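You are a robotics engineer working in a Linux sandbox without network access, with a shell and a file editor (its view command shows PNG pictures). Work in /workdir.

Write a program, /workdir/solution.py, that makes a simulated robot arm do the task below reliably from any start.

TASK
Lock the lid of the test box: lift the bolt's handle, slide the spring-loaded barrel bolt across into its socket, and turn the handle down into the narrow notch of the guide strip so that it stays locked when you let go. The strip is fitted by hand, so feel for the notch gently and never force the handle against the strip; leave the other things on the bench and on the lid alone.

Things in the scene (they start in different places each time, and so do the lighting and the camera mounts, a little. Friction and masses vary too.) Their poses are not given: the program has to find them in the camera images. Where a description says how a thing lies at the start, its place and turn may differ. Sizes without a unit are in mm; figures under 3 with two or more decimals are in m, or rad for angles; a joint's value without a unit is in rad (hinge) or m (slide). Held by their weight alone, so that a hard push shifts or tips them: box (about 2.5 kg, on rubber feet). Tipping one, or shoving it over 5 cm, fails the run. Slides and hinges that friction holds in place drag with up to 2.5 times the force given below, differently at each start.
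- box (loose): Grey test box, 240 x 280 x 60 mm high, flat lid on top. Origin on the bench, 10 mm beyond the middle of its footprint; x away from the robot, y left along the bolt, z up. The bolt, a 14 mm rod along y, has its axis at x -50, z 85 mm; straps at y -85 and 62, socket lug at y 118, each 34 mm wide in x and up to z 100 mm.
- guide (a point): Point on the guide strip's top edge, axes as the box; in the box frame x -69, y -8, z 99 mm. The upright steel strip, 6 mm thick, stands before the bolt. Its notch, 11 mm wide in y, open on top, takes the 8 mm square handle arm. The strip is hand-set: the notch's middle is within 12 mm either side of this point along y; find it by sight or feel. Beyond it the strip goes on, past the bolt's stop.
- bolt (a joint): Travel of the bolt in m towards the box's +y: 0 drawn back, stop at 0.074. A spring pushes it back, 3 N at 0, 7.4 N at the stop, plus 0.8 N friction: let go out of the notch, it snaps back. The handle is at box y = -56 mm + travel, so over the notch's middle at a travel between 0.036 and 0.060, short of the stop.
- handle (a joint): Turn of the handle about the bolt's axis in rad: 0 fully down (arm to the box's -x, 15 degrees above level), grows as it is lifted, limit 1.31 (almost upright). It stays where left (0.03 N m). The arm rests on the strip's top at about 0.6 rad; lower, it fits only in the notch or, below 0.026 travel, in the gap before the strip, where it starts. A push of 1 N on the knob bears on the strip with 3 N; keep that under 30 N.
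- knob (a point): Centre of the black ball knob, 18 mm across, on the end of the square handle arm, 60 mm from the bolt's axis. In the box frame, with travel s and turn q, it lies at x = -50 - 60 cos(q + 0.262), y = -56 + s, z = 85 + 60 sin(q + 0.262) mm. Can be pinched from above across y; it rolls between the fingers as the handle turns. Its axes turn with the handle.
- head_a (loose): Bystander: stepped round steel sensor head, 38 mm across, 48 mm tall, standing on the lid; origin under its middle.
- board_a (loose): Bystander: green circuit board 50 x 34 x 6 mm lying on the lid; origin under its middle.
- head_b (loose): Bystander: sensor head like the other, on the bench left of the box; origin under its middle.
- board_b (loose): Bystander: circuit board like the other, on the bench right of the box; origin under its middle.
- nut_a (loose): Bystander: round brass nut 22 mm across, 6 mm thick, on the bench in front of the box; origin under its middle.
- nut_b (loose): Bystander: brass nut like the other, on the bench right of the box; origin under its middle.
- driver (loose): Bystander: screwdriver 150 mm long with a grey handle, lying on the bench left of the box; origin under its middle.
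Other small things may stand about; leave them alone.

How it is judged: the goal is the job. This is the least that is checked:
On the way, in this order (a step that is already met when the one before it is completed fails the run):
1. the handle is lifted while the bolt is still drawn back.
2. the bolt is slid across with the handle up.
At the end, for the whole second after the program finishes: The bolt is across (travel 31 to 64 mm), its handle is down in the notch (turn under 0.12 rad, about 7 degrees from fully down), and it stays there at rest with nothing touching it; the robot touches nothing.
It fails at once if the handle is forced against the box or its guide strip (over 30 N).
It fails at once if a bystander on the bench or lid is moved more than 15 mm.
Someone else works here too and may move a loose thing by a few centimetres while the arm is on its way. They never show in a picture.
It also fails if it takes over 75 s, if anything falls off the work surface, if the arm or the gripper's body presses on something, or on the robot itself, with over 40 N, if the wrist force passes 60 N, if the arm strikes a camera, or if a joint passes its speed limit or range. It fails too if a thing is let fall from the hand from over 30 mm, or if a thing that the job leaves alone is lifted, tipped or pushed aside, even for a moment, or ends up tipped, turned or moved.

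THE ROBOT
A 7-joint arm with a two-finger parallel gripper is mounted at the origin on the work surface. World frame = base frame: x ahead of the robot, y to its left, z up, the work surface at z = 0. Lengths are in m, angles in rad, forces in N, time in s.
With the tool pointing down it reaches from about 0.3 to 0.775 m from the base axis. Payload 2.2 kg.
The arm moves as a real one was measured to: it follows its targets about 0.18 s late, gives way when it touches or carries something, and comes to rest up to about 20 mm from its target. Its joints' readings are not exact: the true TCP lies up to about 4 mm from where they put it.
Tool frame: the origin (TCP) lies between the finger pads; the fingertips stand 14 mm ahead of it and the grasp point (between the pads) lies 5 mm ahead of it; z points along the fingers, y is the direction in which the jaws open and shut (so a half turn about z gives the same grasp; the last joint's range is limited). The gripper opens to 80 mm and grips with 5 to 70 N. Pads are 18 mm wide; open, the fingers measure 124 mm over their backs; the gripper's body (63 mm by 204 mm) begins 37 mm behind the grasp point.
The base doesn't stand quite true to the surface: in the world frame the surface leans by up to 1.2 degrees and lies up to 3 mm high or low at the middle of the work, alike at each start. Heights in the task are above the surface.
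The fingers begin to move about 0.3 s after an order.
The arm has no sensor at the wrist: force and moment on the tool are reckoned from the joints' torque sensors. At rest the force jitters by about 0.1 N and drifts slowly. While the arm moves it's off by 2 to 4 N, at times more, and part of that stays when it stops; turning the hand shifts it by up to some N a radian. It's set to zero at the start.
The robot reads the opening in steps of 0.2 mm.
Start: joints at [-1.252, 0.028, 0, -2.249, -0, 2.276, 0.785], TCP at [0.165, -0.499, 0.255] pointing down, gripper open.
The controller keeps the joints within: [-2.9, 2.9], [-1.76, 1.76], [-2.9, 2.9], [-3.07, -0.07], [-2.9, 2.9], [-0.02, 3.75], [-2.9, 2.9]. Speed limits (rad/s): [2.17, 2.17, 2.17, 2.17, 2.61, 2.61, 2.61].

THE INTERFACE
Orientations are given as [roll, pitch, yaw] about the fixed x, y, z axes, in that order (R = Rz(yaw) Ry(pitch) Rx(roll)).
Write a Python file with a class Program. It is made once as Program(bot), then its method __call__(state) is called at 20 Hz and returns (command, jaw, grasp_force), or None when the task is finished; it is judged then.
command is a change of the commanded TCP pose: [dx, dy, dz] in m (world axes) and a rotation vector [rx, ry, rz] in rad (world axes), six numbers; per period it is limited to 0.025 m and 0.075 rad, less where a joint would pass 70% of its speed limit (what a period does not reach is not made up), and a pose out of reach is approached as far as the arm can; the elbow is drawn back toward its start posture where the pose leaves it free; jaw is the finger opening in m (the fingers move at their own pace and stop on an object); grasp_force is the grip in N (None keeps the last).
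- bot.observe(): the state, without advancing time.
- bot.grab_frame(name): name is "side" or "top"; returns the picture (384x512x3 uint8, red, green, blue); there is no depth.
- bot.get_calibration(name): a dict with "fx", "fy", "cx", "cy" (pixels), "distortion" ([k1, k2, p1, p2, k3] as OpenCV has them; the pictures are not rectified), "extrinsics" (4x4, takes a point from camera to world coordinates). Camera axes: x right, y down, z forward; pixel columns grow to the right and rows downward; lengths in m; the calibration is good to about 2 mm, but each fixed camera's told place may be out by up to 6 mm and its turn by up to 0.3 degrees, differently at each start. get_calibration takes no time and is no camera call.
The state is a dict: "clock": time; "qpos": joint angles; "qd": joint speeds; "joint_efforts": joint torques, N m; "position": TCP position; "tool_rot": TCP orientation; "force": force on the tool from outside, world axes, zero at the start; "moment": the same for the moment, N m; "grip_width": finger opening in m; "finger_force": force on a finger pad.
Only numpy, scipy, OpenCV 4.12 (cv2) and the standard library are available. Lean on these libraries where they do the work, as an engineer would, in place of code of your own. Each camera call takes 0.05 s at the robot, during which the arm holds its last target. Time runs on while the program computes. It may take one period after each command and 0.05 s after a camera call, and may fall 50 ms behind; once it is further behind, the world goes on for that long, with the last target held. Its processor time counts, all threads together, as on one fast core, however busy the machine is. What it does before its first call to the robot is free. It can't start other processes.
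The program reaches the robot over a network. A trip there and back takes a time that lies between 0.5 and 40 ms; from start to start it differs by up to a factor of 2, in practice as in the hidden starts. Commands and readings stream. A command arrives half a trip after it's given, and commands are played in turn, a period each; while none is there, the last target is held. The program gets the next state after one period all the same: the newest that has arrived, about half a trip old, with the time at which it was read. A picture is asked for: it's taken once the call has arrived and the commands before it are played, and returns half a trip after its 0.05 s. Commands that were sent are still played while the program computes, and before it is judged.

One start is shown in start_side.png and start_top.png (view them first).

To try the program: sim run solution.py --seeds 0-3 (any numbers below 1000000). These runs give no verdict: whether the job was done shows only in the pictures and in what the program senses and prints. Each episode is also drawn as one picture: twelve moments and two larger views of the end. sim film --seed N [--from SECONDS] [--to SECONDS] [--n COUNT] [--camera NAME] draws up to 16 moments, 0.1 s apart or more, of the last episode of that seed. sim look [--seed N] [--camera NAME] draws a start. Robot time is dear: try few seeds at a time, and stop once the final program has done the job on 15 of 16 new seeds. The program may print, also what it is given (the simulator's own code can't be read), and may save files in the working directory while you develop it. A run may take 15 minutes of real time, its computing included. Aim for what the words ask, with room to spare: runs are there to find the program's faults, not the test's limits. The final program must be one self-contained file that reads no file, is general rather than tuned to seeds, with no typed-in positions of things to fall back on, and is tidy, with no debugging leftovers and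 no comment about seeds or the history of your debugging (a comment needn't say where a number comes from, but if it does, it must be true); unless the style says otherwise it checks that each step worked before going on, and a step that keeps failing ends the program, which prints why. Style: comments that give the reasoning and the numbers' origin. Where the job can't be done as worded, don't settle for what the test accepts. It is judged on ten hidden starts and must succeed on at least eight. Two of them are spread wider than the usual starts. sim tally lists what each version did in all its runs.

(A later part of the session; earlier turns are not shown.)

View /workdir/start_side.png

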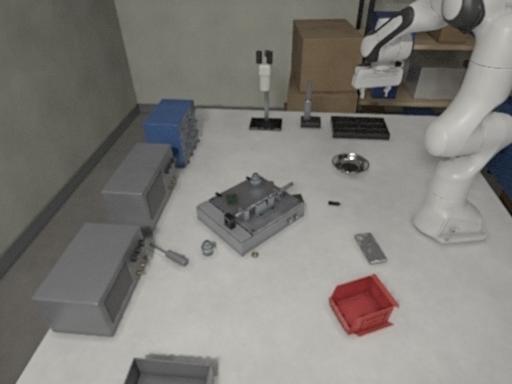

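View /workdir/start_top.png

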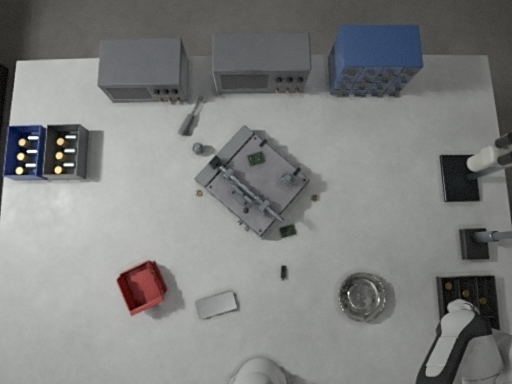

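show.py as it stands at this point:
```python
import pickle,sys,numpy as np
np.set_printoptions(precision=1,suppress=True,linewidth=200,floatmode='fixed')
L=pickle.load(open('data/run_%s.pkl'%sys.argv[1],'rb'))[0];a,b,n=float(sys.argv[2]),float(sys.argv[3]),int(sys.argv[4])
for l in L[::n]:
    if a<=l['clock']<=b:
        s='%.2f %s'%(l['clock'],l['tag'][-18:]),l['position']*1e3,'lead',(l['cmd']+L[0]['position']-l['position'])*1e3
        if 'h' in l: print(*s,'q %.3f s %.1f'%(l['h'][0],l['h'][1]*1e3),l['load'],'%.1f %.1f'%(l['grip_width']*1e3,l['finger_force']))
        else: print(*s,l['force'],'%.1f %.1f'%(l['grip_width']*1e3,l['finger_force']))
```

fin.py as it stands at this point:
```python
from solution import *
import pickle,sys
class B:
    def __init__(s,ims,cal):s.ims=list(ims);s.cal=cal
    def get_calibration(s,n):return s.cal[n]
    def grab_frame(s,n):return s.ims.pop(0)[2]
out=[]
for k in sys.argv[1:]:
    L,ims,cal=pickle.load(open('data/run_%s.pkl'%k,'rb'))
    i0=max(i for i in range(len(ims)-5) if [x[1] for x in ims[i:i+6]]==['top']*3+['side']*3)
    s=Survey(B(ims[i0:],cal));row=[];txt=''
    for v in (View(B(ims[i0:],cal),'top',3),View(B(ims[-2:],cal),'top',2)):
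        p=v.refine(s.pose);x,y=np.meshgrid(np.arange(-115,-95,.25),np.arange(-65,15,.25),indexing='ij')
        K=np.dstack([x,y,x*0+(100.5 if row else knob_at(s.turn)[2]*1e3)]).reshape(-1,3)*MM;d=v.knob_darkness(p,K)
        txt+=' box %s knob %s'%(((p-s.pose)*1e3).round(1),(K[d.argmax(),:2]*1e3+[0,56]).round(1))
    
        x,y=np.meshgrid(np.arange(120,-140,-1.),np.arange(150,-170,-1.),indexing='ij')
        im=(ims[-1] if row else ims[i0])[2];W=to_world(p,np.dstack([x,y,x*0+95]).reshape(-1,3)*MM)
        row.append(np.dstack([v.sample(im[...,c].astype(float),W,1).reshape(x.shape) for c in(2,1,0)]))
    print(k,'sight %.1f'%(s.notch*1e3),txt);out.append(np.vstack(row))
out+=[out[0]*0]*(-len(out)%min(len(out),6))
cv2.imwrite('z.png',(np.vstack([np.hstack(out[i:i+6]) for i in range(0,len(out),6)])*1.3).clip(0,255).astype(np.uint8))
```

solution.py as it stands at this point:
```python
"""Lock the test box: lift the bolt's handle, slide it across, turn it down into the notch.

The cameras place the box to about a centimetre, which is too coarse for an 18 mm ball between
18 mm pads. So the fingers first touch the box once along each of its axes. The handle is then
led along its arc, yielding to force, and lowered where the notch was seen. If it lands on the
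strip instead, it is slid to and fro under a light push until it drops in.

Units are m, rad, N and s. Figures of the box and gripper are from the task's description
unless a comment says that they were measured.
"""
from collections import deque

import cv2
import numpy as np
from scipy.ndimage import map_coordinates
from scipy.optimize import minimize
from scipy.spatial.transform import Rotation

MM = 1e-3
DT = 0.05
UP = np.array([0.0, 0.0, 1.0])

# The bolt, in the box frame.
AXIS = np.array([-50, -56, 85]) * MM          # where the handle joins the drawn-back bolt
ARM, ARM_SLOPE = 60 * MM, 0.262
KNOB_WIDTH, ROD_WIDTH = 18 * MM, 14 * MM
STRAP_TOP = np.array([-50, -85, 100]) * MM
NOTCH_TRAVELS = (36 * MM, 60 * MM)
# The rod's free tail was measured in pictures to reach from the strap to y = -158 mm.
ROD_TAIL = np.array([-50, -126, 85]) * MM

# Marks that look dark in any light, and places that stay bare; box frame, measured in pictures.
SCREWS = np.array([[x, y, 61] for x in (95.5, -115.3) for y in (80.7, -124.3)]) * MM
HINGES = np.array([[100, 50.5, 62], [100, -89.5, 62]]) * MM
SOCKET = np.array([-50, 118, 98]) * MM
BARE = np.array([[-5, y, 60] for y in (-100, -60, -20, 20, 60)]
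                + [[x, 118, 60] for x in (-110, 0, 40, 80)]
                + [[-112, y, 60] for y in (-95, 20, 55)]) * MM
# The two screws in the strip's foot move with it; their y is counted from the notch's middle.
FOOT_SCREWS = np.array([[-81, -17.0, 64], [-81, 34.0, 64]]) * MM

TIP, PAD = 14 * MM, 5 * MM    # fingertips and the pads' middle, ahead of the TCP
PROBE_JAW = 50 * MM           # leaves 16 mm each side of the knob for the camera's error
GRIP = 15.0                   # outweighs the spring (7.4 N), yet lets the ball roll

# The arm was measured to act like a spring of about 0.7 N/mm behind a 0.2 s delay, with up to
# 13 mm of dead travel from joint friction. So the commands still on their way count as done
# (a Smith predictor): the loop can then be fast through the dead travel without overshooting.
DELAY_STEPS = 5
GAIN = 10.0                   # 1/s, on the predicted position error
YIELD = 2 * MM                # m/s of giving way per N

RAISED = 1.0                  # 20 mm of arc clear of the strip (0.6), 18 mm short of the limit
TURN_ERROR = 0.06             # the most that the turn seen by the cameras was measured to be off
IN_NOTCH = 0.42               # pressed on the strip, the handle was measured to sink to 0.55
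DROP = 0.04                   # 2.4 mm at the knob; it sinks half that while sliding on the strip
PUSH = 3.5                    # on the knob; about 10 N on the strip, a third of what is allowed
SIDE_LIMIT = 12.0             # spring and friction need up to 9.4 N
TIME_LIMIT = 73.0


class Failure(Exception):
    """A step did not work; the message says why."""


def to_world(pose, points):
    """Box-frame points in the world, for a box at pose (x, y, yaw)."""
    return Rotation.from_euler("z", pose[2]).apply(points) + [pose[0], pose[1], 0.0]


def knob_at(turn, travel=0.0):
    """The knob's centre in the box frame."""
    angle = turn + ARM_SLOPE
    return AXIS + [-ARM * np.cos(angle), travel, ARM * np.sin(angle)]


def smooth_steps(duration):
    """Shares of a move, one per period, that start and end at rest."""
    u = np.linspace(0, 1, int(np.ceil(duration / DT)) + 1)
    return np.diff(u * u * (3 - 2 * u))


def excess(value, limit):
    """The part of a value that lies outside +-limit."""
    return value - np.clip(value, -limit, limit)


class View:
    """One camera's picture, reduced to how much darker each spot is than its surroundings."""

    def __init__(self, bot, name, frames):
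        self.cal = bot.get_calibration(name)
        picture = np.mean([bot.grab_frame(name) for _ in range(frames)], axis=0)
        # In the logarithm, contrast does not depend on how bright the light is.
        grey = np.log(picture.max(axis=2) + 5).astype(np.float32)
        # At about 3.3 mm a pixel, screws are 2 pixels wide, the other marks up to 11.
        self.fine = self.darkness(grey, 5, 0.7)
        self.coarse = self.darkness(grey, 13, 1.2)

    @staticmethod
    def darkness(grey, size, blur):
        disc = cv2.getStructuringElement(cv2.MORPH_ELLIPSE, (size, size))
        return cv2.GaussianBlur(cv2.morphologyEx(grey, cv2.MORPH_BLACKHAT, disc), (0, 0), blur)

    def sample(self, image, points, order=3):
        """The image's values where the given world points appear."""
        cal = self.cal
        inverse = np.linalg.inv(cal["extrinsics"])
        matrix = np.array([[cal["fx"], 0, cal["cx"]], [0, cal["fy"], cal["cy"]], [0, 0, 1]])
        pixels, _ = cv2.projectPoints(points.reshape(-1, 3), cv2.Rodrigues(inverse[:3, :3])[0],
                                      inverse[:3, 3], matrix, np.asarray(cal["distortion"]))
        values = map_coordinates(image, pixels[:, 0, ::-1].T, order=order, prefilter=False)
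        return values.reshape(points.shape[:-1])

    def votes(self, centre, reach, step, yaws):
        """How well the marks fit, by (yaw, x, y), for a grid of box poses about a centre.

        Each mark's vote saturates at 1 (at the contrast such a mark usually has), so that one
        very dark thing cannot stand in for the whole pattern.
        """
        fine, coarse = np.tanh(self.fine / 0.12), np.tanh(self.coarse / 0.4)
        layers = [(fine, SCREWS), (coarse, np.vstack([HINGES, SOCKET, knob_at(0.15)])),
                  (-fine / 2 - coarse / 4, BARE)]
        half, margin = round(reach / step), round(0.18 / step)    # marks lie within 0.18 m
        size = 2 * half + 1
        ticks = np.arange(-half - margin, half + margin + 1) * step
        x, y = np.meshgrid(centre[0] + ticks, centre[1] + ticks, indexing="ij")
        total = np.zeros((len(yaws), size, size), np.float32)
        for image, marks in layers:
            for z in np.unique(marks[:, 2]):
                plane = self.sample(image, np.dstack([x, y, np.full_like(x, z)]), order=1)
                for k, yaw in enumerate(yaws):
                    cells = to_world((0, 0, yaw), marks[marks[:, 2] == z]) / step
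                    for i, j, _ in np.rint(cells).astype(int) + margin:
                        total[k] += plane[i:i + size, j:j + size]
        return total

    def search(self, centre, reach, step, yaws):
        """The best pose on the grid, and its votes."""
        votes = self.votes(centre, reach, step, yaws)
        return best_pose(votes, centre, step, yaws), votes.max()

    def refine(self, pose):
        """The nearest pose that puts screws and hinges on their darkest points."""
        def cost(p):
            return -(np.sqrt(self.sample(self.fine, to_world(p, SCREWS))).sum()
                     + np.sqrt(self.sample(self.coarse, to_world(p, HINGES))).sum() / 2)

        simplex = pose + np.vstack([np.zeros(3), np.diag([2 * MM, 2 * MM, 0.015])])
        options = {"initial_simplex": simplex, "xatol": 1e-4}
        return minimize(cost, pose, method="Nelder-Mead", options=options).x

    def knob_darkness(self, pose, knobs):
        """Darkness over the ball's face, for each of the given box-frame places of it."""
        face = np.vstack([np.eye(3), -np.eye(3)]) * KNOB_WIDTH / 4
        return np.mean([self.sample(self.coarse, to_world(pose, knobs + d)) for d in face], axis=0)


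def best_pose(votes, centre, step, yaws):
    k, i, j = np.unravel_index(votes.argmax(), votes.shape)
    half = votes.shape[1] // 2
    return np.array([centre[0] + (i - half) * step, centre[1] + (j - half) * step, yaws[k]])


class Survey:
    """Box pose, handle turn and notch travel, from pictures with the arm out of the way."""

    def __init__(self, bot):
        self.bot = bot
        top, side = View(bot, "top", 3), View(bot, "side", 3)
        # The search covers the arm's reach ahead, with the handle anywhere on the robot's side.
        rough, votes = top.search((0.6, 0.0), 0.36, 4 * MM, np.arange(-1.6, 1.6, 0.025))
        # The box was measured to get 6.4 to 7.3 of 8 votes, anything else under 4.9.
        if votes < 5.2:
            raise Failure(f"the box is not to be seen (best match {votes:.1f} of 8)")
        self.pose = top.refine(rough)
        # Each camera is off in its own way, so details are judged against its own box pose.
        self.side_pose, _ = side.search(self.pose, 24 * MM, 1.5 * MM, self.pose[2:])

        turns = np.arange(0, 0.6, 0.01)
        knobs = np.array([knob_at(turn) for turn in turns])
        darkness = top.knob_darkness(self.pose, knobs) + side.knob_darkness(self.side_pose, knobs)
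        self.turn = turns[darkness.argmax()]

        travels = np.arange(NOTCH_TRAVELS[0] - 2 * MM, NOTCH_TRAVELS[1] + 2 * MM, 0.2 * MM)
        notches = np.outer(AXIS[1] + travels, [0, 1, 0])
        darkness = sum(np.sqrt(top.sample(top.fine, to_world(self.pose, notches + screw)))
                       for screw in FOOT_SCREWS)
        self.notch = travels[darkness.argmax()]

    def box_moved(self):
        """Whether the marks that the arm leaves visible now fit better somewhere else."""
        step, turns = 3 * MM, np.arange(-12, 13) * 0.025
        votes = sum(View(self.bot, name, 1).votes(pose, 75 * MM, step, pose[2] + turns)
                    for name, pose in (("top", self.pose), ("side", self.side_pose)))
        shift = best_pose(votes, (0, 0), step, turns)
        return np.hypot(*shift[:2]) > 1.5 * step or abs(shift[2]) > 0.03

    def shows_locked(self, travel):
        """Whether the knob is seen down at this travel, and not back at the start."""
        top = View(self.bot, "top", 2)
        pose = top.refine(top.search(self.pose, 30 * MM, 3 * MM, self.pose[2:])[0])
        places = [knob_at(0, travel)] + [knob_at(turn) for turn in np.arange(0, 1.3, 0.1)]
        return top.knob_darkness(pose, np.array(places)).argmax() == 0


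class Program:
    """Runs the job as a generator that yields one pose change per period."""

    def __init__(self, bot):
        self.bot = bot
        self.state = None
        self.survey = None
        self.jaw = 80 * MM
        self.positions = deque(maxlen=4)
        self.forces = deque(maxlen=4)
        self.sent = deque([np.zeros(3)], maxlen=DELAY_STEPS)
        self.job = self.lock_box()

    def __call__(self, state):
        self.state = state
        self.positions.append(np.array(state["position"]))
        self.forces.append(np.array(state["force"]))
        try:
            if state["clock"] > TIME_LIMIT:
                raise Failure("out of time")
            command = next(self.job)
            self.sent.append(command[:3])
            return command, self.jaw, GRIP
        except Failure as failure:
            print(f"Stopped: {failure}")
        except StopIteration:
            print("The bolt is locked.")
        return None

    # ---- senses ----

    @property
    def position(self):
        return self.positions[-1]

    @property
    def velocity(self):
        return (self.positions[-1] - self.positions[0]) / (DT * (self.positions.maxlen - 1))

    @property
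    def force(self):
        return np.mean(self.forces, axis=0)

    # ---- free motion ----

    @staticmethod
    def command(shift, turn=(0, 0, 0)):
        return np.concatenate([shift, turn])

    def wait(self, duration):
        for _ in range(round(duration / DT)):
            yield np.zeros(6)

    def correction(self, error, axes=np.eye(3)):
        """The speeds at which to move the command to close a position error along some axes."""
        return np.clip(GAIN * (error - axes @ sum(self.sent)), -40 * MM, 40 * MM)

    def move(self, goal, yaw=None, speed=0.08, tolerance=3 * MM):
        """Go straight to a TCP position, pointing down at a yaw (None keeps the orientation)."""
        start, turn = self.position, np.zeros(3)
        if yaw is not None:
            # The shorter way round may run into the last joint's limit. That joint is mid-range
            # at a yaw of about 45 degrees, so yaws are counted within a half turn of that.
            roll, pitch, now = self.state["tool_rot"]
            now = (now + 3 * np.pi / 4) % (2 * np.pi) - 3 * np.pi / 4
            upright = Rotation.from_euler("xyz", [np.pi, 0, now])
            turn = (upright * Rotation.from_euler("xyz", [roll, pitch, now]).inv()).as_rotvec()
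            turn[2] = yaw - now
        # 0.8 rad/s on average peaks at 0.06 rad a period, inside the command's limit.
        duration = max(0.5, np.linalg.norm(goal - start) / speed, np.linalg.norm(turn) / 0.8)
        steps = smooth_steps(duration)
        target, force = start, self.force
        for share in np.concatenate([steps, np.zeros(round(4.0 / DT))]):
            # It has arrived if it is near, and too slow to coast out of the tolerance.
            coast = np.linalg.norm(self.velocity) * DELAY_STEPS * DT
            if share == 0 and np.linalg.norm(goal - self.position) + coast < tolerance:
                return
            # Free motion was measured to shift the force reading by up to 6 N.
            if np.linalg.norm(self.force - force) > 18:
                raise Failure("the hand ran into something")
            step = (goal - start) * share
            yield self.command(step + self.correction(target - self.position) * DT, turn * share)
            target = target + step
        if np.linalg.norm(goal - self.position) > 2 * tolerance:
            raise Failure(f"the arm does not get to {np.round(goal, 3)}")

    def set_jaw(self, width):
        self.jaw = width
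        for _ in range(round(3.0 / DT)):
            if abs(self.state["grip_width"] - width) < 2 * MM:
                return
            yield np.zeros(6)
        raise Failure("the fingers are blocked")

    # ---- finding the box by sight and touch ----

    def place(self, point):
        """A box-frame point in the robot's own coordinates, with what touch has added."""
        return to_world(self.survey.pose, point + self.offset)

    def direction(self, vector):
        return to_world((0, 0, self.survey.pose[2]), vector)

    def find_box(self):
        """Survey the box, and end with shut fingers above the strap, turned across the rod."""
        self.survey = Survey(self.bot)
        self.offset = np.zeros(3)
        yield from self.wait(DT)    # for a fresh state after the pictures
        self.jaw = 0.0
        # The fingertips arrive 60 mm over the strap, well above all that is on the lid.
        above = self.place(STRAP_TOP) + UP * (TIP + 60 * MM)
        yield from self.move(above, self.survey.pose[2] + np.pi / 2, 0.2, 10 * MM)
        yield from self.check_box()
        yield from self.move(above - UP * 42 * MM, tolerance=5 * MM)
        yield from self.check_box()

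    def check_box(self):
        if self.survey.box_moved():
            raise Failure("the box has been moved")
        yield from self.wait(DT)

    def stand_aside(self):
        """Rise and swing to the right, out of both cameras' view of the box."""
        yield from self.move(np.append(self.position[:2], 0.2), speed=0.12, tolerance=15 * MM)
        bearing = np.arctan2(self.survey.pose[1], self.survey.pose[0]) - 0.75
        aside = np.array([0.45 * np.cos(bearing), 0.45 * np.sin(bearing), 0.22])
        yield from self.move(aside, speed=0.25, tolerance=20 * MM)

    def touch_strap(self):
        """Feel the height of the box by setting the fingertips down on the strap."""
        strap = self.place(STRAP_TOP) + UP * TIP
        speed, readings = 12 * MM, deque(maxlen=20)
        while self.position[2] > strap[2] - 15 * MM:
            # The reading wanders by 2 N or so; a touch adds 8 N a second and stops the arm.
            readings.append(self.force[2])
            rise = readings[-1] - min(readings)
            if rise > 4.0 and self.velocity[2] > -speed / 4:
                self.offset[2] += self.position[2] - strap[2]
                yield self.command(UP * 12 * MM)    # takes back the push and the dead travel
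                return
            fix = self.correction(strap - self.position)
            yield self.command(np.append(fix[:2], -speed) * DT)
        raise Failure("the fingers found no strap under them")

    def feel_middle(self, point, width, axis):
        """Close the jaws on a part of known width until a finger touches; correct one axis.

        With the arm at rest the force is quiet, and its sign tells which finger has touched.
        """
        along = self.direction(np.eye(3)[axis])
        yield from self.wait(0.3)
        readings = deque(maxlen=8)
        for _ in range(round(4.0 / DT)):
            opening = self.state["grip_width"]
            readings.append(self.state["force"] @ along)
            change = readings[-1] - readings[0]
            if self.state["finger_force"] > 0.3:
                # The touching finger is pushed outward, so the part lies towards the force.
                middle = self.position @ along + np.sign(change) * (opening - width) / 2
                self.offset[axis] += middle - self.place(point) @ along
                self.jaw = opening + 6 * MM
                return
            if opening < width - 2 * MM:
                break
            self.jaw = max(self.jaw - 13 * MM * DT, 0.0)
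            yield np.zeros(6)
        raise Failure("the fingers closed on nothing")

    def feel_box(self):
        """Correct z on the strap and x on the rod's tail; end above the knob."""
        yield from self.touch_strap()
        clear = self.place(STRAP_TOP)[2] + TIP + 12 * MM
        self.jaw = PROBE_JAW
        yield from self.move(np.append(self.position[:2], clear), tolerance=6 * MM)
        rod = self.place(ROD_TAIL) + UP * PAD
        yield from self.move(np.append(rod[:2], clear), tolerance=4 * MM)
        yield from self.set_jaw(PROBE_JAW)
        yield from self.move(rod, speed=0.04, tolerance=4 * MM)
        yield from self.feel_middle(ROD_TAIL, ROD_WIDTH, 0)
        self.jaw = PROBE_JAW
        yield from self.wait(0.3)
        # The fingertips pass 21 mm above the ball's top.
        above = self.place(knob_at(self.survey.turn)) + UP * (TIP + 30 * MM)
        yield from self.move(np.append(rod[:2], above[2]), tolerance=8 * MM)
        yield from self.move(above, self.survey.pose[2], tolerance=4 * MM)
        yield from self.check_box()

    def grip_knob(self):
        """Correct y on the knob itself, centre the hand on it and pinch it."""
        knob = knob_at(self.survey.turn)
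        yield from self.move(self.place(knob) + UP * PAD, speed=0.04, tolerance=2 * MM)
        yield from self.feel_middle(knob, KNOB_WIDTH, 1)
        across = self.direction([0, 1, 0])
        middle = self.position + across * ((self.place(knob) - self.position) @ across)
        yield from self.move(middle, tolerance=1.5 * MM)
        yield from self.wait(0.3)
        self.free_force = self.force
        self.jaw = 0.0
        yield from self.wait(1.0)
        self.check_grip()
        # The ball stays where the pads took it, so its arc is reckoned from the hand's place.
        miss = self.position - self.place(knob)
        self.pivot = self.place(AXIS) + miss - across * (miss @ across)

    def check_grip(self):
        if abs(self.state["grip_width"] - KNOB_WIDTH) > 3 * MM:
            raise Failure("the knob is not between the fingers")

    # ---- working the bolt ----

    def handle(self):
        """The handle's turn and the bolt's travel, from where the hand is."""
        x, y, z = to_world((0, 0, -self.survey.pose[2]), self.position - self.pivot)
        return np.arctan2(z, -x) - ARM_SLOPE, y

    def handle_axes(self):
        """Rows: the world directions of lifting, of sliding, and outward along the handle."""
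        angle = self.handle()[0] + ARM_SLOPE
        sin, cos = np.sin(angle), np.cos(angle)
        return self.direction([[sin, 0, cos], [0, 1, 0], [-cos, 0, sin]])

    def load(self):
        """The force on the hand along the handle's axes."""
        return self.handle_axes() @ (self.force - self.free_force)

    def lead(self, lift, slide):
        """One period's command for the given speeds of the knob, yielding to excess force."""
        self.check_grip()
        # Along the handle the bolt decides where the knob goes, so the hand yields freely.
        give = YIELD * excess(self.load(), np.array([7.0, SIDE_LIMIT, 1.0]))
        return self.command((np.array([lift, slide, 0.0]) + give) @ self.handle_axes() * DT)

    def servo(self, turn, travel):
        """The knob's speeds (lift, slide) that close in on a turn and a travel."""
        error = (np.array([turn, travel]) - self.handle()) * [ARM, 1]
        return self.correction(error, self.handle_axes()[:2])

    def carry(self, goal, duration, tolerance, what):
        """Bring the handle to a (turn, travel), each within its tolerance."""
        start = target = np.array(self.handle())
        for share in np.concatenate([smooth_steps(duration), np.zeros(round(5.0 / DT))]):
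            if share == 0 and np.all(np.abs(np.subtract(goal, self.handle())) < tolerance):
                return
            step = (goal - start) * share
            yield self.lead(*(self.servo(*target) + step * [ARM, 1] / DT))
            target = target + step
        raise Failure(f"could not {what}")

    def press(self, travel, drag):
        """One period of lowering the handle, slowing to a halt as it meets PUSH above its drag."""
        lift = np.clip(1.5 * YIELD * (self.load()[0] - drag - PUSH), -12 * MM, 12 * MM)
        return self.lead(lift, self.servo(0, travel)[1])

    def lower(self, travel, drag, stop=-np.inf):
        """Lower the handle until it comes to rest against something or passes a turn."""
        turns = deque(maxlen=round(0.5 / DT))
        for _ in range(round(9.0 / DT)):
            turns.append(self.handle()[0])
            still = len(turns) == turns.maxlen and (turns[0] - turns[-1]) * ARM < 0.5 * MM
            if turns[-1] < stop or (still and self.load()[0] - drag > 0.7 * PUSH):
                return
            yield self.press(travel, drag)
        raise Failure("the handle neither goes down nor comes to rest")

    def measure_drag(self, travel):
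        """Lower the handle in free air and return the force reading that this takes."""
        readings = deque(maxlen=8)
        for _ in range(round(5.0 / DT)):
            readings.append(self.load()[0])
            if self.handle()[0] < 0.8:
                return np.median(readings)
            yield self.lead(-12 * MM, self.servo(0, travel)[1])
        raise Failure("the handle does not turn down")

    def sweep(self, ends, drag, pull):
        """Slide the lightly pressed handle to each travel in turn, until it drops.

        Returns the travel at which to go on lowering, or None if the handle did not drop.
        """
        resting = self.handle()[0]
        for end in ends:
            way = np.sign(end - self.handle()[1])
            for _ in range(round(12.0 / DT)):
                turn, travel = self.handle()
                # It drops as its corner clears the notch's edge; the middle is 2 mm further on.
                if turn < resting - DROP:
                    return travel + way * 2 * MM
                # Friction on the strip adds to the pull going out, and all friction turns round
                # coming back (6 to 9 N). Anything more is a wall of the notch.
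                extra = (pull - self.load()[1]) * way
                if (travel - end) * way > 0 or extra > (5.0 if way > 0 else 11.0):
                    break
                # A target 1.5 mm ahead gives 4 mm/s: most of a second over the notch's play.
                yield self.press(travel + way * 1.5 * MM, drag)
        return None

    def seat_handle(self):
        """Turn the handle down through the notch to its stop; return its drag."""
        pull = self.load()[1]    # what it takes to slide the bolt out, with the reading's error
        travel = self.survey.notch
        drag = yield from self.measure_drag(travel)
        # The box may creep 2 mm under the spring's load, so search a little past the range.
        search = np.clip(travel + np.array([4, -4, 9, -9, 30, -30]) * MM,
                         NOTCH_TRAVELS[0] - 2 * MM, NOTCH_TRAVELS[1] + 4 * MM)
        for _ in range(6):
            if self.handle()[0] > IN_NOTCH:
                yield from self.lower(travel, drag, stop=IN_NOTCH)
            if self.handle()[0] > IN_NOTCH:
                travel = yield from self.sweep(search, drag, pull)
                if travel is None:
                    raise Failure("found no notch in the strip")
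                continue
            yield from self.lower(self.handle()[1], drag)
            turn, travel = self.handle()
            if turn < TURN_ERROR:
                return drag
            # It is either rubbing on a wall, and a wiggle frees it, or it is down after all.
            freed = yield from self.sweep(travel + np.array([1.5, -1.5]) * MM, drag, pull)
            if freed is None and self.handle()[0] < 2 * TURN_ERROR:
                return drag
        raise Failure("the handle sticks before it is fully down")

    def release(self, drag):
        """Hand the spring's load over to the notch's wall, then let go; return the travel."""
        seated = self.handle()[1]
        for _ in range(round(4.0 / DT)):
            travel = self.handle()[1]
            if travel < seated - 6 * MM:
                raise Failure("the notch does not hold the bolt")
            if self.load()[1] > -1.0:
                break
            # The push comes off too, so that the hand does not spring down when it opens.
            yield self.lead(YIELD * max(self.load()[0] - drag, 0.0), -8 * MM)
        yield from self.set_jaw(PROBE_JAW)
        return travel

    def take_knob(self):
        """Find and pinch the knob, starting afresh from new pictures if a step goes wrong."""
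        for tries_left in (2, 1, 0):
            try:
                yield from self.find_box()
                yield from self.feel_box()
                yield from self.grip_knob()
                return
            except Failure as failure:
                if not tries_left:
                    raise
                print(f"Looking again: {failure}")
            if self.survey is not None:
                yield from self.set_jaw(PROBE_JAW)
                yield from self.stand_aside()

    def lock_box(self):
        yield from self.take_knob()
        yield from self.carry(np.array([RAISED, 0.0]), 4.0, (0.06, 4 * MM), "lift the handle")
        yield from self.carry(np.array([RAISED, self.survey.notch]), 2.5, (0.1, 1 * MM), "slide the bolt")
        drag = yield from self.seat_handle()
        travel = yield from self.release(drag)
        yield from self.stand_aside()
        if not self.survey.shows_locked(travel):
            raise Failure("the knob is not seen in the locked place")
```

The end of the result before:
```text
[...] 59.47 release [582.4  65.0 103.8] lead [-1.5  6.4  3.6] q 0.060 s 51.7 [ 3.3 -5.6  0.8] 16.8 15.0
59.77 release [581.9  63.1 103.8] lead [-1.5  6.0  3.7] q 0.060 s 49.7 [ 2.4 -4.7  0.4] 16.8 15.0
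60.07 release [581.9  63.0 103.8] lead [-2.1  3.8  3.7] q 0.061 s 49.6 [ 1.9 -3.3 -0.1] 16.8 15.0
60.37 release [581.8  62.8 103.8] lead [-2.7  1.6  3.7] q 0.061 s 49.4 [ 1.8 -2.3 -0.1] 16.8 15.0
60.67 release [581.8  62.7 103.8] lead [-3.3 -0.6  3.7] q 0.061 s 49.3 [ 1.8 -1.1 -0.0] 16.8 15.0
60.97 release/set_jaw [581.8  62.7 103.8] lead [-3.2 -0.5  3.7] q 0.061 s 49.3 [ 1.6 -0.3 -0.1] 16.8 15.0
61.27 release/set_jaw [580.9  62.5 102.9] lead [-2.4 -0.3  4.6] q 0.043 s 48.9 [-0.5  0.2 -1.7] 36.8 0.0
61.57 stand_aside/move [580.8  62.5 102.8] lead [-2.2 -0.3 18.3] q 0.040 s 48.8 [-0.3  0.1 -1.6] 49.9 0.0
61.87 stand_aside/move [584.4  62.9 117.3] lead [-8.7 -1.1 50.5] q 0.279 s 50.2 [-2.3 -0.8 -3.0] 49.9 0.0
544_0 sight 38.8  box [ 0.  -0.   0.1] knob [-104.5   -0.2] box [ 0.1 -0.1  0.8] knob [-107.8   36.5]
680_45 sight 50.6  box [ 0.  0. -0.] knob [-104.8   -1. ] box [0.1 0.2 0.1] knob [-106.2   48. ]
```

```bash
cd /workdir; python3 - <<'E'
s=open('solution.py').read()
def rep(a,b):
    global s
    assert s.count(a)==1,a
    s=s.replace(a,b)
a=s.index('    def sweep(');b=s.index('    def release(')
s=s[:a]+'''    def sweep(self, ends, drop, drag, pull):
        """Slide the lightly pressed handle to each travel in turn; say if it dropped by `drop`."""
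        resting = self.handle()[0]
        for end in ends:
            way = np.sign(end - self.handle()[1])
            for _ in range(round(12.0 / DT)):
                turn, travel = self.handle()
                if turn < resting - drop:
                    return True
                # The handle starts to sink about 3 mm before the notch: if it does, go on.
                overrun = 4 * MM if turn < resting - 0.025 else 0.0
                # The bolt was measured to slide out at 0 to 3 N more than the pull, and back
                # at 7 to 9 N less. Short of that it stands still; beyond, it is at a wall.
                surplus = pull - self.load()[1] if way > 0 else self.load()[1] - pull - 6.0
                if (travel - end) * way > overrun or surplus > 5.0:
                    break
                # A target 1.5 mm ahead gives 4 mm/s: most of a second over the notch's play.
                ahead = 4.5 * MM if surplus < -1.5 else 1.5 * MM
                yield self.press(travel + way * ahead, drag)
        return False

    def seat_handle(self):
        """Turn the handle down through the notch to its stop; return its drag."""
        pull = self.load()[1]    # what it takes to slide the bolt out, with the reading's error
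        travel = self.survey.notch
        drag = yield from self.measure_drag(travel)
        yield from self.lower(travel, drag, stop=IN_NOTCH)
        if self.handle()[0] > IN_NOTCH:
            # The box may creep 2 mm under the spring's load, so the search begins outward and
            # goes a little past the notch's range.
            ends = np.clip(travel + np.array([5, -6, 30, -30]) * MM,
                           NOTCH_TRAVELS[0] - 2 * MM, NOTCH_TRAVELS[1] + 4 * MM)
            # On the strip it sinks by under 0.08 rad, so twice that is the notch.
            if not (yield from self.sweep(ends, 0.16, drag, pull)):
                raise Failure("found no notch in the strip")
        for _ in range(3):
            yield from self.lower(self.handle()[1], drag)
            turn, travel = self.handle()
            if turn < TURN_ERROR:
                return drag
            # Either it is rubbing on a wall, and a wiggle frees it, or it is down after all.
            freed = yield from self.sweep(travel + np.array([-1.5, 1.5]) * MM, 0.04, drag, pull)
            if not freed and self.handle()[0] < 2 * TURN_ERROR:
                return drag
        raise Failure("the handle sticks before it is fully down")

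'''+s[b:]
rep('''DROP = 0.04                   # 2.4 mm at the knob; it sinks half that while sliding on the strip
''','')
rep("TURN_ERROR = 0.06             # the most that the turn seen by the cameras was measured to be off","TURN_ERROR = 0.07             # the turn as reckoned here was measured to be off by up to 0.06")
rep("[[-81, -17.0, 64], [-81, 34.0, 64]]","[[-81, -17.5, 64], [-81, 33.5, 64]]")
rep("TIME_LIMIT = 73.0","TIME_LIMIT = 72.5             # of the 75 s allowed")
open('solution.py','w').write(s)
E
cat > inj2.py <<'E'

_S2=Survey;_N=[0]
class Survey(_S2):
    def __init__(s,b):
        super().__init__(b);_N[0]+=1
        if _N[0]==1: s.pose=s.pose+[.018,-.02,.03];s.side_pose=s.side_pose+[.018,-.02,.03]
E
(cat solution.py tail.py inj.py; echo INJ=-8) > dev.py; sim run dev.py --seeds 4;(cat solution.py tail.py inj.py inj2.py; echo INJ=5) > dev.py; sim run dev.py --seeds 7
python3 - <<'E'
import pickle,glob,numpy as np
for f in glob.glob('/workdir/data/run_*'):
    L=pickle.load(open(f,'rb'))[0];F=np.array([l['force'] for l in L if 'find_box' in l['tag']]);print(f,np.linalg.norm(F,axis=1).max().round(1))
E
```

```text
seed 4: ran (49.24 s, 0.34 s of it while the program computed)
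  peaks (forces smoothed over 0.04 s; joint_speed as a share of its limit): {'wrist_N': 10.3, 'joint_speed': 0.47}
  printed:
    true sight 51.2
    The bolt is locked.
    pose [ 0.681  0.046 -0.257] side [0.  1.5] turn 0.18 notch 43.2 off [ 5.3 -2.2 -4.6] 680_45
    find_box 5.5 feel_box 12.8 grip_knob 6.9 carry 6.7 measure_drag 2.4 lower 4.3 sweep 2.9 release 3.1 stand_aside 3.1
    end q 0.067 s 49.1; load min [ -5.2 -10.9  -5.5] max [5.7 0.1 3.9] width 16.8..16.8
seed 4 drawn, picture: /workdir/pics/film_23_4.png
1 run
seed 7: ran (60.93 s, 0.55 s of it while the program computed)
  peaks (forces smoothed over 0.04 s; joint_speed as a share of its limit): {'wrist_N': 12.7, 'joint_speed': 0.46}
  printed:
    true sight 44.2
    Looking again: the box has been moved
    true sight 44.2
    Stopped: the knob is not seen in the locked place
    pose [ 0.62  -0.025 -0.106] side [1.5 4.5] turn 0.26 notch 49.2 off [-0.5  0.7 -4.5] 619_-24
    find_box 8.4 set_jaw 1.0 stand_aside 5.6 feel_box 13.6 grip_knob 6.8 carry 6.8 measure_drag 2.5 lower 5.9 sweep 6.2 release 2.9
    end q -0.019 s 50.3; load min [ -4.5 -10.5  -6.2] max [7.5 0.1 5.4] width 16.8..16.8
seed 7 drawn, picture: /workdir/pics/film_24_7.png
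1 run
/workdir/data/run_588_-128.pkl 5.5
/workdir/data/run_627_-26.pkl 5.2
/workdir/data/run_619_-24.pkl 8.5
/workdir/data/run_680_45.pkl 10.5
/workdir/data/run_587_58.pkl 9.0
/workdir/data/run_544_0.pkl 7.5
/workdir/data/run_629_-74.pkl 5.7
/workdir/data/run_614_175.pkl 14.0
```

```bash
cd /workdir; python3 show.py 619_-24 26 58 5; python3 fin.py 619_-24 680_45
```

View /workdir/z.png

```text
26.21 nob/grip_knob/move [508.6 -69.1 142.5] lead [  3.8   1.3 -18.9] [-3.9  1.3  2.7] 49.9 0.0
26.46 nob/grip_knob/move [508.6 -69.5 124.2] lead [ 6.4  1.6 -6.7] [-3.2  1.9  1.8] 49.9 0.0
26.71 nob/grip_knob/move [508.1 -69.3 115.8] lead [9.8 1.0 1.7] [-1.9  1.1  1.0] 49.9 0.0
26.96 nob/grip_knob/move [510.2 -69.3 117.2] lead [ 8.8  0.7 -0.9] [-2.3  0.8 -0.0] 49.9 0.0
27.21 nob/grip_knob/move [511.2 -69.5 116.8] lead [ 8.5  0.8 -1.5] [-2.4  0.9  0.3] 49.9 0.0
27.46 b/feel_middle/wait [511.8 -69.6 115.5] lead [ 8.2  0.7 -0.2] [-2.2  0.7  0.3] 49.9 0.0
27.71 b/feel_middle/wait [512.2 -69.6 115.4] lead [ 7.8  0.7 -0.1] [-2.3  0.5  0.2] 49.9 0.0
27.96 p_knob/feel_middle [512.3 -69.5 115.4] lead [ 7.7  0.6 -0.1] [-2.3  0.3  0.3] 49.9 0.0
28.21 p_knob/feel_middle [512.3 -69.4 115.4] lead [ 7.7  0.5 -0.1] [-2.3  0.2  0.4] 48.4 0.0
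28.46 p_knob/feel_middle [512.3 -69.3 115.4] lead [ 7.7  0.4 -0.1] [-2.3  0.2  0.3] 45.2 0.0
28.71 p_knob/feel_middle [512.3 -69.2 115.3] lead [ 7.7  0.4 -0.1] [-2.3  0.3  0.4] 42.0 0.0
28.96 p_knob/feel_middle [512.3 -69.2 115.3] lead [ 7.7  0.3 -0.1] [-2.3  0.4  0.4] 38.8 0.0
29.21 p_knob/feel_middle [512.3 -69.1 115.3] lead [ 7.6  0.2 -0.1] [-2.1  0.5  0.2] 35.4 0.0
29.46 p_knob/feel_middle [512.3 -69.0 115.3] lead [ 7.6  0.1 -0.1] [-2.1  0.5  0.1] 32.2 0.0
29.71 p_knob/feel_middle [512.4 -68.9 115.3] lead [ 7.6  0.1 -0.1] [-2.2  0.4  0.1] 29.1 0.0
29.96 p_knob/feel_middle [512.4 -68.9 115.3] lead [ 7.6  0.0 -0.1] [-2.2  0.4  0.1] 25.7 0.0
30.21 p_knob/feel_middle [512.4 -68.8 115.3] lead [ 7.6 -0.0 -0.1] [-2.3  0.5  0.2] 22.5 0.0
30.46 p_knob/feel_middle [512.4 -68.8 115.3] lead [ 7.6 -0.1 -0.1] [-2.3  0.6  0.2] 19.3 0.0
30.71 nob/grip_knob/move [512.4 -69.3 115.3] lead [ 7.6  0.7 -0.1] [-2.5  1.0 -0.0] 16.8 15.0
30.96 nob/grip_knob/move [512.4 -68.9 115.3] lead [ 7.5  0.1 -0.1] [-2.4  1.0 -0.3] 23.6 0.0
31.21 nob/grip_knob/wait [512.5 -68.4 115.3] lead [ 7.5 -0.4 -0.1] [-2.2  0.8 -0.3] 24.5 0.0
31.46 nob/grip_knob/wait [512.4 -68.5 115.3] lead [ 7.5 -0.2 -0.0] [-2.2  0.9 -0.4] 24.5 0.0
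31.71 nob/grip_knob/wait [512.5 -68.5 115.3] lead [ 7.5 -0.3 -0.0] [-2.3  0.0 -0.3] 19.1 0.7
31.96 nob/grip_knob/wait [512.4 -69.2 115.3] lead [ 7.5  0.5 -0.0] [-2.7  0.9 -0.4] 16.8 15.0
32.21 nob/grip_knob/wait [512.4 -69.2 115.3] lead [ 7.5  0.5 -0.0] [-2.6  1.0 -0.3] 16.8 15.0
32.46 carry [512.4 -69.2 115.3] lead [7.7 0.5 0.2] q 0.260 s -0.1 [-0.2  0.1  0.5] 16.8 15.0
32.71 carry [512.4 -69.2 115.3] lead [8.4 0.4 1.4] q 0.260 s -0.1 [-0.3  0.1  0.6] 16.8 15.0
32.96 carry [512.5 -69.3 115.3] lead [9.7 0.3 3.9] q 0.261 s -0.1 [-0.8  0.0  0.9] 16.8 15.0
33.21 carry [512.6 -69.3 115.4] lead [11.9  0.1  8.1] q 0.264 s -0.1 [-1.7  0.1  1.8] 16.8 15.0
33.46 carry [513.0 -69.3 115.9] lead [13.8 -0.1 14.2] q 0.274 s -0.1 [-1.7  0.1  4.9] 16.8 15.0
33.71 carry [515.3 -69.7 119.5] lead [13.2  0.2 17.1] q 0.346 s -0.2 [-3.3 -0.3  4.6] 16.8 15.0
33.96 carry [520.0 -70.2 125.2] lead [10.1  0.8 15.2] q 0.469 s -0.3 [-3.5 -1.3  2.4] 16.8 15.0
34.21 carry [523.2 -70.6 128.5] lead [ 9.0  1.1 14.7] q 0.548 s -0.3 [-3.3 -1.1  1.7] 16.8 15.0
34.46 carry [526.1 -70.9 131.1] lead [ 8.9  1.4 14.6] q 0.612 s -0.4 [-3.7 -1.2  0.1] 16.8 15.0
34.71 carry [529.2 -71.3 133.9] lead [ 8.9  1.6 13.6] q 0.683 s -0.4 [-3.6 -1.4 -3.4] 16.8 15.0
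34.96 carry [531.7 -71.6 135.8] lead [10.7  1.7 12.4] q 0.736 s -0.4 [-4.4 -1.9 -5.1] 16.8 15.0
35.21 carry [534.6 -71.9 137.7] lead [12.1  2.0 10.8] q 0.793 s -0.5 [-4.3 -2.9 -4.3] 16.8 15.0
35.46 carry [537.8 -72.3 139.5] lead [12.4  2.3  9.5] q 0.855 s -0.5 [-4.3 -3.5 -2.6] 16.8 15.0
35.71 carry [540.7 -72.7 140.9] lead [12.1  2.8  8.6] q 0.908 s -0.5 [-4.0 -3.5 -1.9] 16.8 15.0
35.96 carry [543.0 -72.9 141.9] lead [11.6  3.2  8.0] q 0.950 s -0.5 [-4.3 -3.6 -1.7] 16.8 15.0
36.21 carry [544.7 -73.1 142.6] lead [10.9  3.7  7.2] q 0.980 s -0.6 [-4.3 -3.6 -1.6] 16.8 15.0
36.46 carry [545.6 -73.2 142.9] lead [9.6 4.6 6.6] q 0.996 s -0.6 [-4.3 -3.6 -1.2] 16.8 15.0
36.71 carry [545.6 -73.1 142.9] lead [9.7 8.1 6.5] q 0.996 s -0.5 [-4.4 -4.1 -1.0] 16.8 15.0
36.96 carry [545.7 -72.3 142.9] lead [10.2 14.6  6.5] q 0.996 s 0.3 [-4.3 -5.4 -0.7] 16.8 15.0
37.21 carry [546.3 -67.4 142.9] lead [10.3 17.9  6.4] q 0.998 s 5.3 [-2.9 -6.6 -0.2] 16.8 15.0
37.46 carry [547.1 -61.0 142.9] lead [10.2 20.4  6.3] q 1.000 s 11.8 [-2.1 -7.2  0.8] 16.8 15.0
37.71 carry [548.0 -52.9 142.9] lead [10.0 20.8  6.2] q 1.000 s 19.9 [-2.1 -6.9 -0.6] 16.8 15.0
37.96 carry [548.8 -45.6 143.0] lead [10.2 21.4  5.6] q 1.000 s 27.3 [-1.5 -6.9 -3.0] 16.8 15.0
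38.21 carry [549.5 -38.7 143.0] lead [10.3 21.6  4.8] q 1.001 s 34.1 [-1.7 -6.7 -1.9] 16.8 15.0
38.46 carry [550.2 -32.6 143.0] lead [10.1 20.8  4.7] q 1.001 s 40.3 [-2.1 -6.8 -0.6] 16.8 15.0
38.71 carry [550.7 -28.0 143.0] lead [ 9.9 19.3  4.6] q 1.002 s 44.9 [-1.9 -7.1 -0.8] 16.8 15.0
38.96 carry [551.0 -25.4 143.0] lead [ 9.6 17.7  4.6] q 1.002 s 47.6 [-1.0 -7.2 -0.1] 16.8 15.0
39.21 andle/measure_drag [551.1 -24.5 143.0] lead [ 7.8 17.4  4.0] q 1.002 s 48.5 [-0.8 -6.9 -0.5] 16.8 15.0
39.46 andle/measure_drag [551.1 -23.9 143.0] lead [ 5.0 17.3  3.2] q 1.001 s 49.1 [-0.4 -7.1 -0.6] 16.8 15.0
39.71 andle/measure_drag [551.1 -23.5 142.9] lead [ 2.1 17.1  2.3] q 1.001 s 49.4 [ 0.1 -7.1 -0.4] 16.8 15.0
39.96 andle/measure_drag [551.1 -23.4 142.9] lead [-0.8 17.0  1.4] q 1.000 s 49.6 [ 0.2 -7.2 -0.1] 16.8 15.0
40.21 andle/measure_drag [551.0 -23.3 142.8] lead [-3.5 16.8  0.6] q 0.997 s 49.6 [ 0.6 -7.0  1.1] 16.8 15.0
40.46 andle/measure_drag [550.6 -23.1 142.5] lead [-6.4 16.6  1.0] q 0.990 s 49.8 [ 0.7 -6.9  4.5] 16.8 15.0
40.71 andle/measure_drag [548.6 -22.9 141.8] lead [-7.7 16.3  2.3] q 0.954 s 49.8 [ 1.5 -6.4  3.7] 16.8 15.0
40.96 andle/measure_drag [545.5 -22.6 140.5] lead [-7.7 15.9  3.2] q 0.897 s 49.8 [ 2.4 -6.2  1.7] 16.8 15.0
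41.21 andle/measure_drag [543.1 -22.3 139.3] lead [-8.1 15.5  3.1] q 0.853 s 49.8 [ 2.7 -6.4  0.8] 16.8 15.0
41.46 andle/measure_drag [541.0 -22.1 138.1] lead [-8.6 15.1  2.9] q 0.812 s 49.8 [ 3.1 -6.3  1.1] 16.8 15.0
41.71 seat_handle/lower [538.9 -21.8 136.9] lead [-9.0 14.7  2.9] q 0.771 s 49.8 [ 2.8 -5.7  1.3] 16.8 15.0
41.96 seat_handle/lower [536.6 -21.5 135.4] lead [-9.2 14.2  2.9] q 0.726 s 49.9 [ 2.8 -5.6  0.2] 16.8 15.0
42.21 seat_handle/lower [534.3 -21.3 133.7] lead [-9.3 13.7  2.9] q 0.677 s 49.9 [ 2.4 -5.8 -0.4] 16.8 15.0
42.46 seat_handle/lower [532.8 -21.1 132.5] lead [-10.3  13.2   2.2] q 0.646 s 49.9 [ 2.5 -6.1 -0.2] 16.8 15.0
42.71 seat_handle/lower [532.1 -21.0 132.0] lead [-11.7  12.9   1.1] q 0.631 s 49.9 [ 3.3 -5.8 -0.3] 16.8 15.0
42.96 seat_handle/lower [531.5 -21.0 131.5] lead [-12.9  12.5   0.1] q 0.619 s 49.9 [ 3.8 -5.9 -0.4] 16.8 15.0
43.21 seat_handle/lower [531.1 -20.9 131.2] lead [-13.9  12.1  -0.7] q 0.609 s 49.9 [ 4.3 -5.5 -0.1] 16.8 15.0
43.46 seat_handle/lower [530.8 -20.9 130.9] lead [-14.8  11.7  -1.4] q 0.603 s 49.9 [ 4.7 -5.1 -0.0] 16.8 15.0
43.71 seat_handle/lower [530.5 -20.9 130.7] lead [-15.7  11.4  -2.1] q 0.597 s 49.9 [ 4.7 -4.7 -0.3] 16.8 15.0
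43.96 seat_handle/lower [530.2 -20.9 130.5] lead [-16.3  11.0  -2.7] q 0.591 s 49.8 [ 5.1 -4.6 -0.4] 16.8 15.0
44.21 seat_handle/sweep [530.1 -20.9 130.3] lead [-16.7  12.7  -3.1] q 0.587 s 49.8 [ 5.6 -4.1 -0.4] 16.8 15.0
44.46 seat_handle/sweep [530.0 -20.7 130.2] lead [-16.8  13.5  -3.3] q 0.585 s 50.0 [ 6.2 -5.4 -0.4] 16.8 15.0
44.71 seat_handle/sweep [529.9 -20.7 130.2] lead [-16.7  16.2  -3.4] q 0.584 s 50.0 [ 6.2 -6.0 -0.4] 16.8 15.0
44.96 seat_handle/sweep [529.9 -20.6 130.2] lead [-16.8  16.8  -3.6] q 0.583 s 50.1 [ 6.2 -6.7 -0.4] 16.8 15.0
45.21 seat_handle/sweep [529.9 -20.5 130.1] lead [-16.9  17.4  -3.8] q 0.582 s 50.2 [ 6.1 -7.4 -0.4] 16.8 15.0
45.46 seat_handle/sweep [529.8 -20.4 130.1] lead [-17.0  18.4  -3.9] q 0.581 s 50.3 [ 6.2 -7.7 -0.4] 16.8 15.0
45.71 seat_handle/sweep [529.8 -20.4 130.1] lead [-17.0  19.6  -4.0] q 0.581 s 50.3 [ 6.4 -8.2 -0.4] 16.8 15.0
45.96 seat_handle/sweep [529.8 -20.3 130.1] lead [-17.0  20.7  -4.1] q 0.580 s 50.4 [ 6.4 -8.7 -0.4] 16.8 15.0
46.21 seat_handle/sweep [529.8 -20.2 130.1] lead [-17.0  21.6  -4.2] q 0.580 s 50.5 [ 6.3 -9.3 -0.4] 16.8 15.0
46.46 seat_handle/sweep [529.8 -20.0 130.0] lead [-17.1  22.4  -4.4] q 0.580 s 50.7 [ 6.1 -9.8 -0.6] 16.8 15.0
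46.71 seat_handle/sweep [529.3 -18.6 130.0] lead [-16.8  22.2  -4.7] q 0.572 s 52.0 [ 5.7 -9.7 -0.1] 16.8 15.0
46.96 seat_handle/sweep [528.7 -16.9 130.0] lead [-16.7  21.6  -5.3] q 0.562 s 53.7 [  5.2 -10.0  -0.3] 16.8 15.0
47.21 seat_handle/sweep [528.4 -16.3 130.0] lead [-17.1  22.1  -5.9] q 0.557 s 54.2 [  5.3 -10.2  -0.1] 16.8 15.0
47.46 seat_handle/sweep [528.1 -15.5 129.9] lead [-17.1  22.4  -6.3] q 0.551 s 55.0 [  5.9 -10.5   0.2] 16.8 15.0
47.71 seat_handle/sweep [527.5 -14.6 129.7] lead [-16.8  22.6  -6.4] q 0.541 s 55.8 [  6.0 -10.4  -0.1] 16.8 15.0
47.96 seat_handle/sweep [527.3 -13.7 129.7] lead [-16.7  22.9  -6.7] q 0.537 s 56.6 [  6.0 -10.4   0.1] 16.8 15.0
48.21 seat_handle/sweep [527.0 -12.9 129.6] lead [-16.6  23.2  -7.0] q 0.533 s 57.4 [  5.8 -10.3   0.5] 16.8 15.0
48.46 seat_handle/sweep [526.7 -12.1 129.6] lead [-16.9  21.2  -7.4] q 0.528 s 58.2 [  5.9 -10.5   0.4] 16.8 15.0
48.71 seat_handle/sweep [526.5 -11.8 129.5] lead [-17.2  18.4  -7.6] q 0.525 s 58.5 [ 6.2 -9.0  0.3] 16.8 15.0
48.96 seat_handle/sweep [526.4 -11.9 129.5] lead [-17.7  14.3  -7.6] q 0.524 s 58.3 [ 6.5 -7.8  0.3] 16.8 15.0
49.21 seat_handle/sweep [526.4 -12.1 129.5] lead [-18.0  11.1  -7.6] q 0.523 s 58.2 [ 6.5 -6.2  0.1] 16.8 15.0
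49.46 seat_handle/sweep [526.3 -12.3 129.5] lead [-18.3   8.4  -7.6] q 0.523 s 58.0 [ 6.6 -4.6 -0.1] 16.8 15.0
49.71 seat_handle/sweep [526.3 -12.4 129.5] lead [-18.5   5.5  -7.5] q 0.522 s 57.8 [ 6.7 -3.2 -0.2] 16.8 15.0
49.96 seat_handle/sweep [526.1 -13.3 129.3] lead [-18.4   4.5  -7.3] q 0.519 s 57.0 [ 6.7 -2.4 -0.3] 16.8 15.0
50.21 seat_handle/sweep [525.1 -14.7 128.7] lead [-18.0   1.5  -6.7] q 0.503 s 55.5 [ 6.3 -2.7 -0.3] 16.8 15.0
50.46 seat_handle/lower [518.8 -19.4 123.5] lead [-11.5   8.2  -2.8] q 0.381 s 50.1 [ 3.2 -3.6 -5.0] 16.8 15.0
50.71 seat_handle/lower [516.5 -19.5 120.8] lead [-8.9  8.9 -3.9] q 0.326 s 49.8 [ 2.4 -1.7 -5.0] 16.8 15.0
50.96 seat_handle/lower [515.2 -19.3 119.1] lead [-7.9 10.1 -5.5] q 0.292 s 49.9 [ 2.7 -1.9 -3.1] 16.8 15.0
51.21 seat_handle/lower [513.4 -19.0 116.4] lead [-6.8 11.5 -5.3] q 0.241 s 50.0 [ 3.4 -2.4 -1.8] 16.8 15.0
51.46 seat_handle/lower [512.1 -18.7 114.1] lead [-6.1 12.6 -5.2] q 0.200 s 50.1 [ 3.5 -3.4 -1.4] 16.8 15.0
51.71 seat_handle/lower [511.0 -18.5 112.1] lead [-5.7 13.4 -5.3] q 0.166 s 50.2 [ 3.9 -3.5 -1.3] 16.8 15.0
51.96 seat_handle/lower [510.1 -18.3 110.1] lead [-5.3 14.3 -5.1] q 0.131 s 50.3 [ 4.1 -4.0 -1.1] 16.8 15.0
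52.21 seat_handle/lower [509.3 -18.1 108.5] lead [-5.0 15.3 -5.2] q 0.103 s 50.4 [ 3.9 -5.2 -1.1] 16.8 15.0
52.46 seat_handle/lower [508.6 -18.0 106.7] lead [-4.8 16.2 -5.3] q 0.074 s 50.5 [ 4.0 -5.7 -0.4] 16.8 15.0
52.71 seat_handle/lower [507.9 -17.8 104.9] lead [-4.7 17.0 -5.5] q 0.044 s 50.6 [ 3.6 -6.2 -0.6] 16.8 15.0
52.96 seat_handle/lower [507.2 -17.6 103.0] lead [-4.7 17.6 -6.1] q 0.013 s 50.7 [ 2.9 -6.3 -0.9] 16.8 15.0
53.21 seat_handle/lower [506.7 -17.0 101.0] lead [-4.8 17.5 -6.6] q -0.020 s 51.2 [ 3.6 -6.2 -0.1] 16.8 15.0
53.46 seat_handle/lower [506.7 -16.5 100.9] lead [-5.4 17.1 -7.4] q -0.021 s 51.8 [ 6.0 -6.1  2.2] 16.8 15.0
53.71 release [506.7 -16.4 100.8] lead [-6.1 15.9 -6.0] q -0.022 s 51.8 [ 7.3 -6.2  3.1] 16.8 15.0
53.96 release [506.7 -16.4 100.8] lead [-6.9 13.9 -3.4] q -0.022 s 51.8 [ 7.5 -6.1  3.4] 16.8 15.0
54.21 release [506.7 -16.4 100.9] lead [-7.7 12.0 -0.8] q -0.021 s 51.8 [ 7.2 -6.1  3.3] 16.8 15.0
54.46 release [506.7 -16.4 100.9] lead [-8.4 10.1  0.9] q -0.021 s 51.8 [ 5.7 -6.1  2.4] 16.8 15.0
54.71 release [506.7 -16.5 101.0] lead [-8.8  8.2  1.9] q -0.020 s 51.7 [ 4.6 -5.4  1.6] 16.8 15.0
54.96 release [506.7 -16.8 101.0] lead [-9.1  6.5  2.4] q -0.019 s 51.4 [ 3.7 -4.5  1.2] 16.8 15.0
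55.21 release [506.6 -17.8 101.0] lead [-9.1  5.5  2.5] q -0.019 s 50.4 [ 2.8 -3.3  0.7] 16.8 15.0
55.46 release [506.6 -17.8 101.0] lead [-9.3  3.6  2.5] q -0.019 s 50.4 [ 2.6 -2.3  0.4] 16.8 15.0
55.71 release [506.6 -17.9 101.0] lead [-9.5  1.7  2.5] q -0.019 s 50.3 [ 2.6 -1.2  0.3] 16.8 15.0
55.96 release/set_jaw [506.6 -18.0 101.0] lead [-9.5  1.7  2.5] q -0.019 s 50.3 [ 2.5 -0.4  0.3] 16.8 15.0
56.21 release/set_jaw [503.4 -17.8  99.0] lead [-6.4  1.5  4.5] q -0.059 s 50.1 [0.9 0.4 1.1] 26.8 0.0
56.46 stand_aside/move [500.5 -17.7  97.1] lead [-3.5  1.4  7.3] q -0.094 s 49.9 [ 0.8 -0.2  0.9] 48.8 0.0
56.71 stand_aside/move [501.0 -17.7  98.1] lead [-4.2  1.5 31.5] q -0.078 s 50.0 [ 0.5 -0.1  1.0] 49.9 0.0
56.96 stand_aside/move [503.2 -17.5 118.5] lead [-8.7  1.2 51.3] q 0.200 s 50.3 [-2.0 -0.1  0.9] 49.9 0.0
57.21 stand_aside/move [502.2 -16.9 161.7] lead [-9.0  0.1 35.4] q 0.583 s 50.8 [-0.1  0.6 -0.1] 49.9 0.0
57.46 stand_aside/move [499.6 -16.5 192.9] lead [-5.6 -1.2  7.5] q 0.730 s 51.0 [-0.4  2.0 -0.5] 49.9 0.0
57.71 stand_aside/move [499.1 -16.5 196.4] lead [-10.6 -10.1   4.6] q 0.741 s 51.0 [-0.4  0.7 -1.3] 49.9 0.0
57.96 stand_aside/move [494.7 -25.1 194.1] lead [-33.0 -45.7  13.0] q 0.710 s 41.9 [ 0.2  2.1 -0.6] 49.9 0.0
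619_-24 sight 44.2  box [0. 0. 0.] knob [-101.2   -0.8] box [ -3.4   6.7 -20.1] knob [-107.2   40.2]
680_45 sight 51.2  box [ 0.  0. -0.] knob [-104.8   -1. ] box [0.1 0.  0.2] knob [-106.   48.]
```

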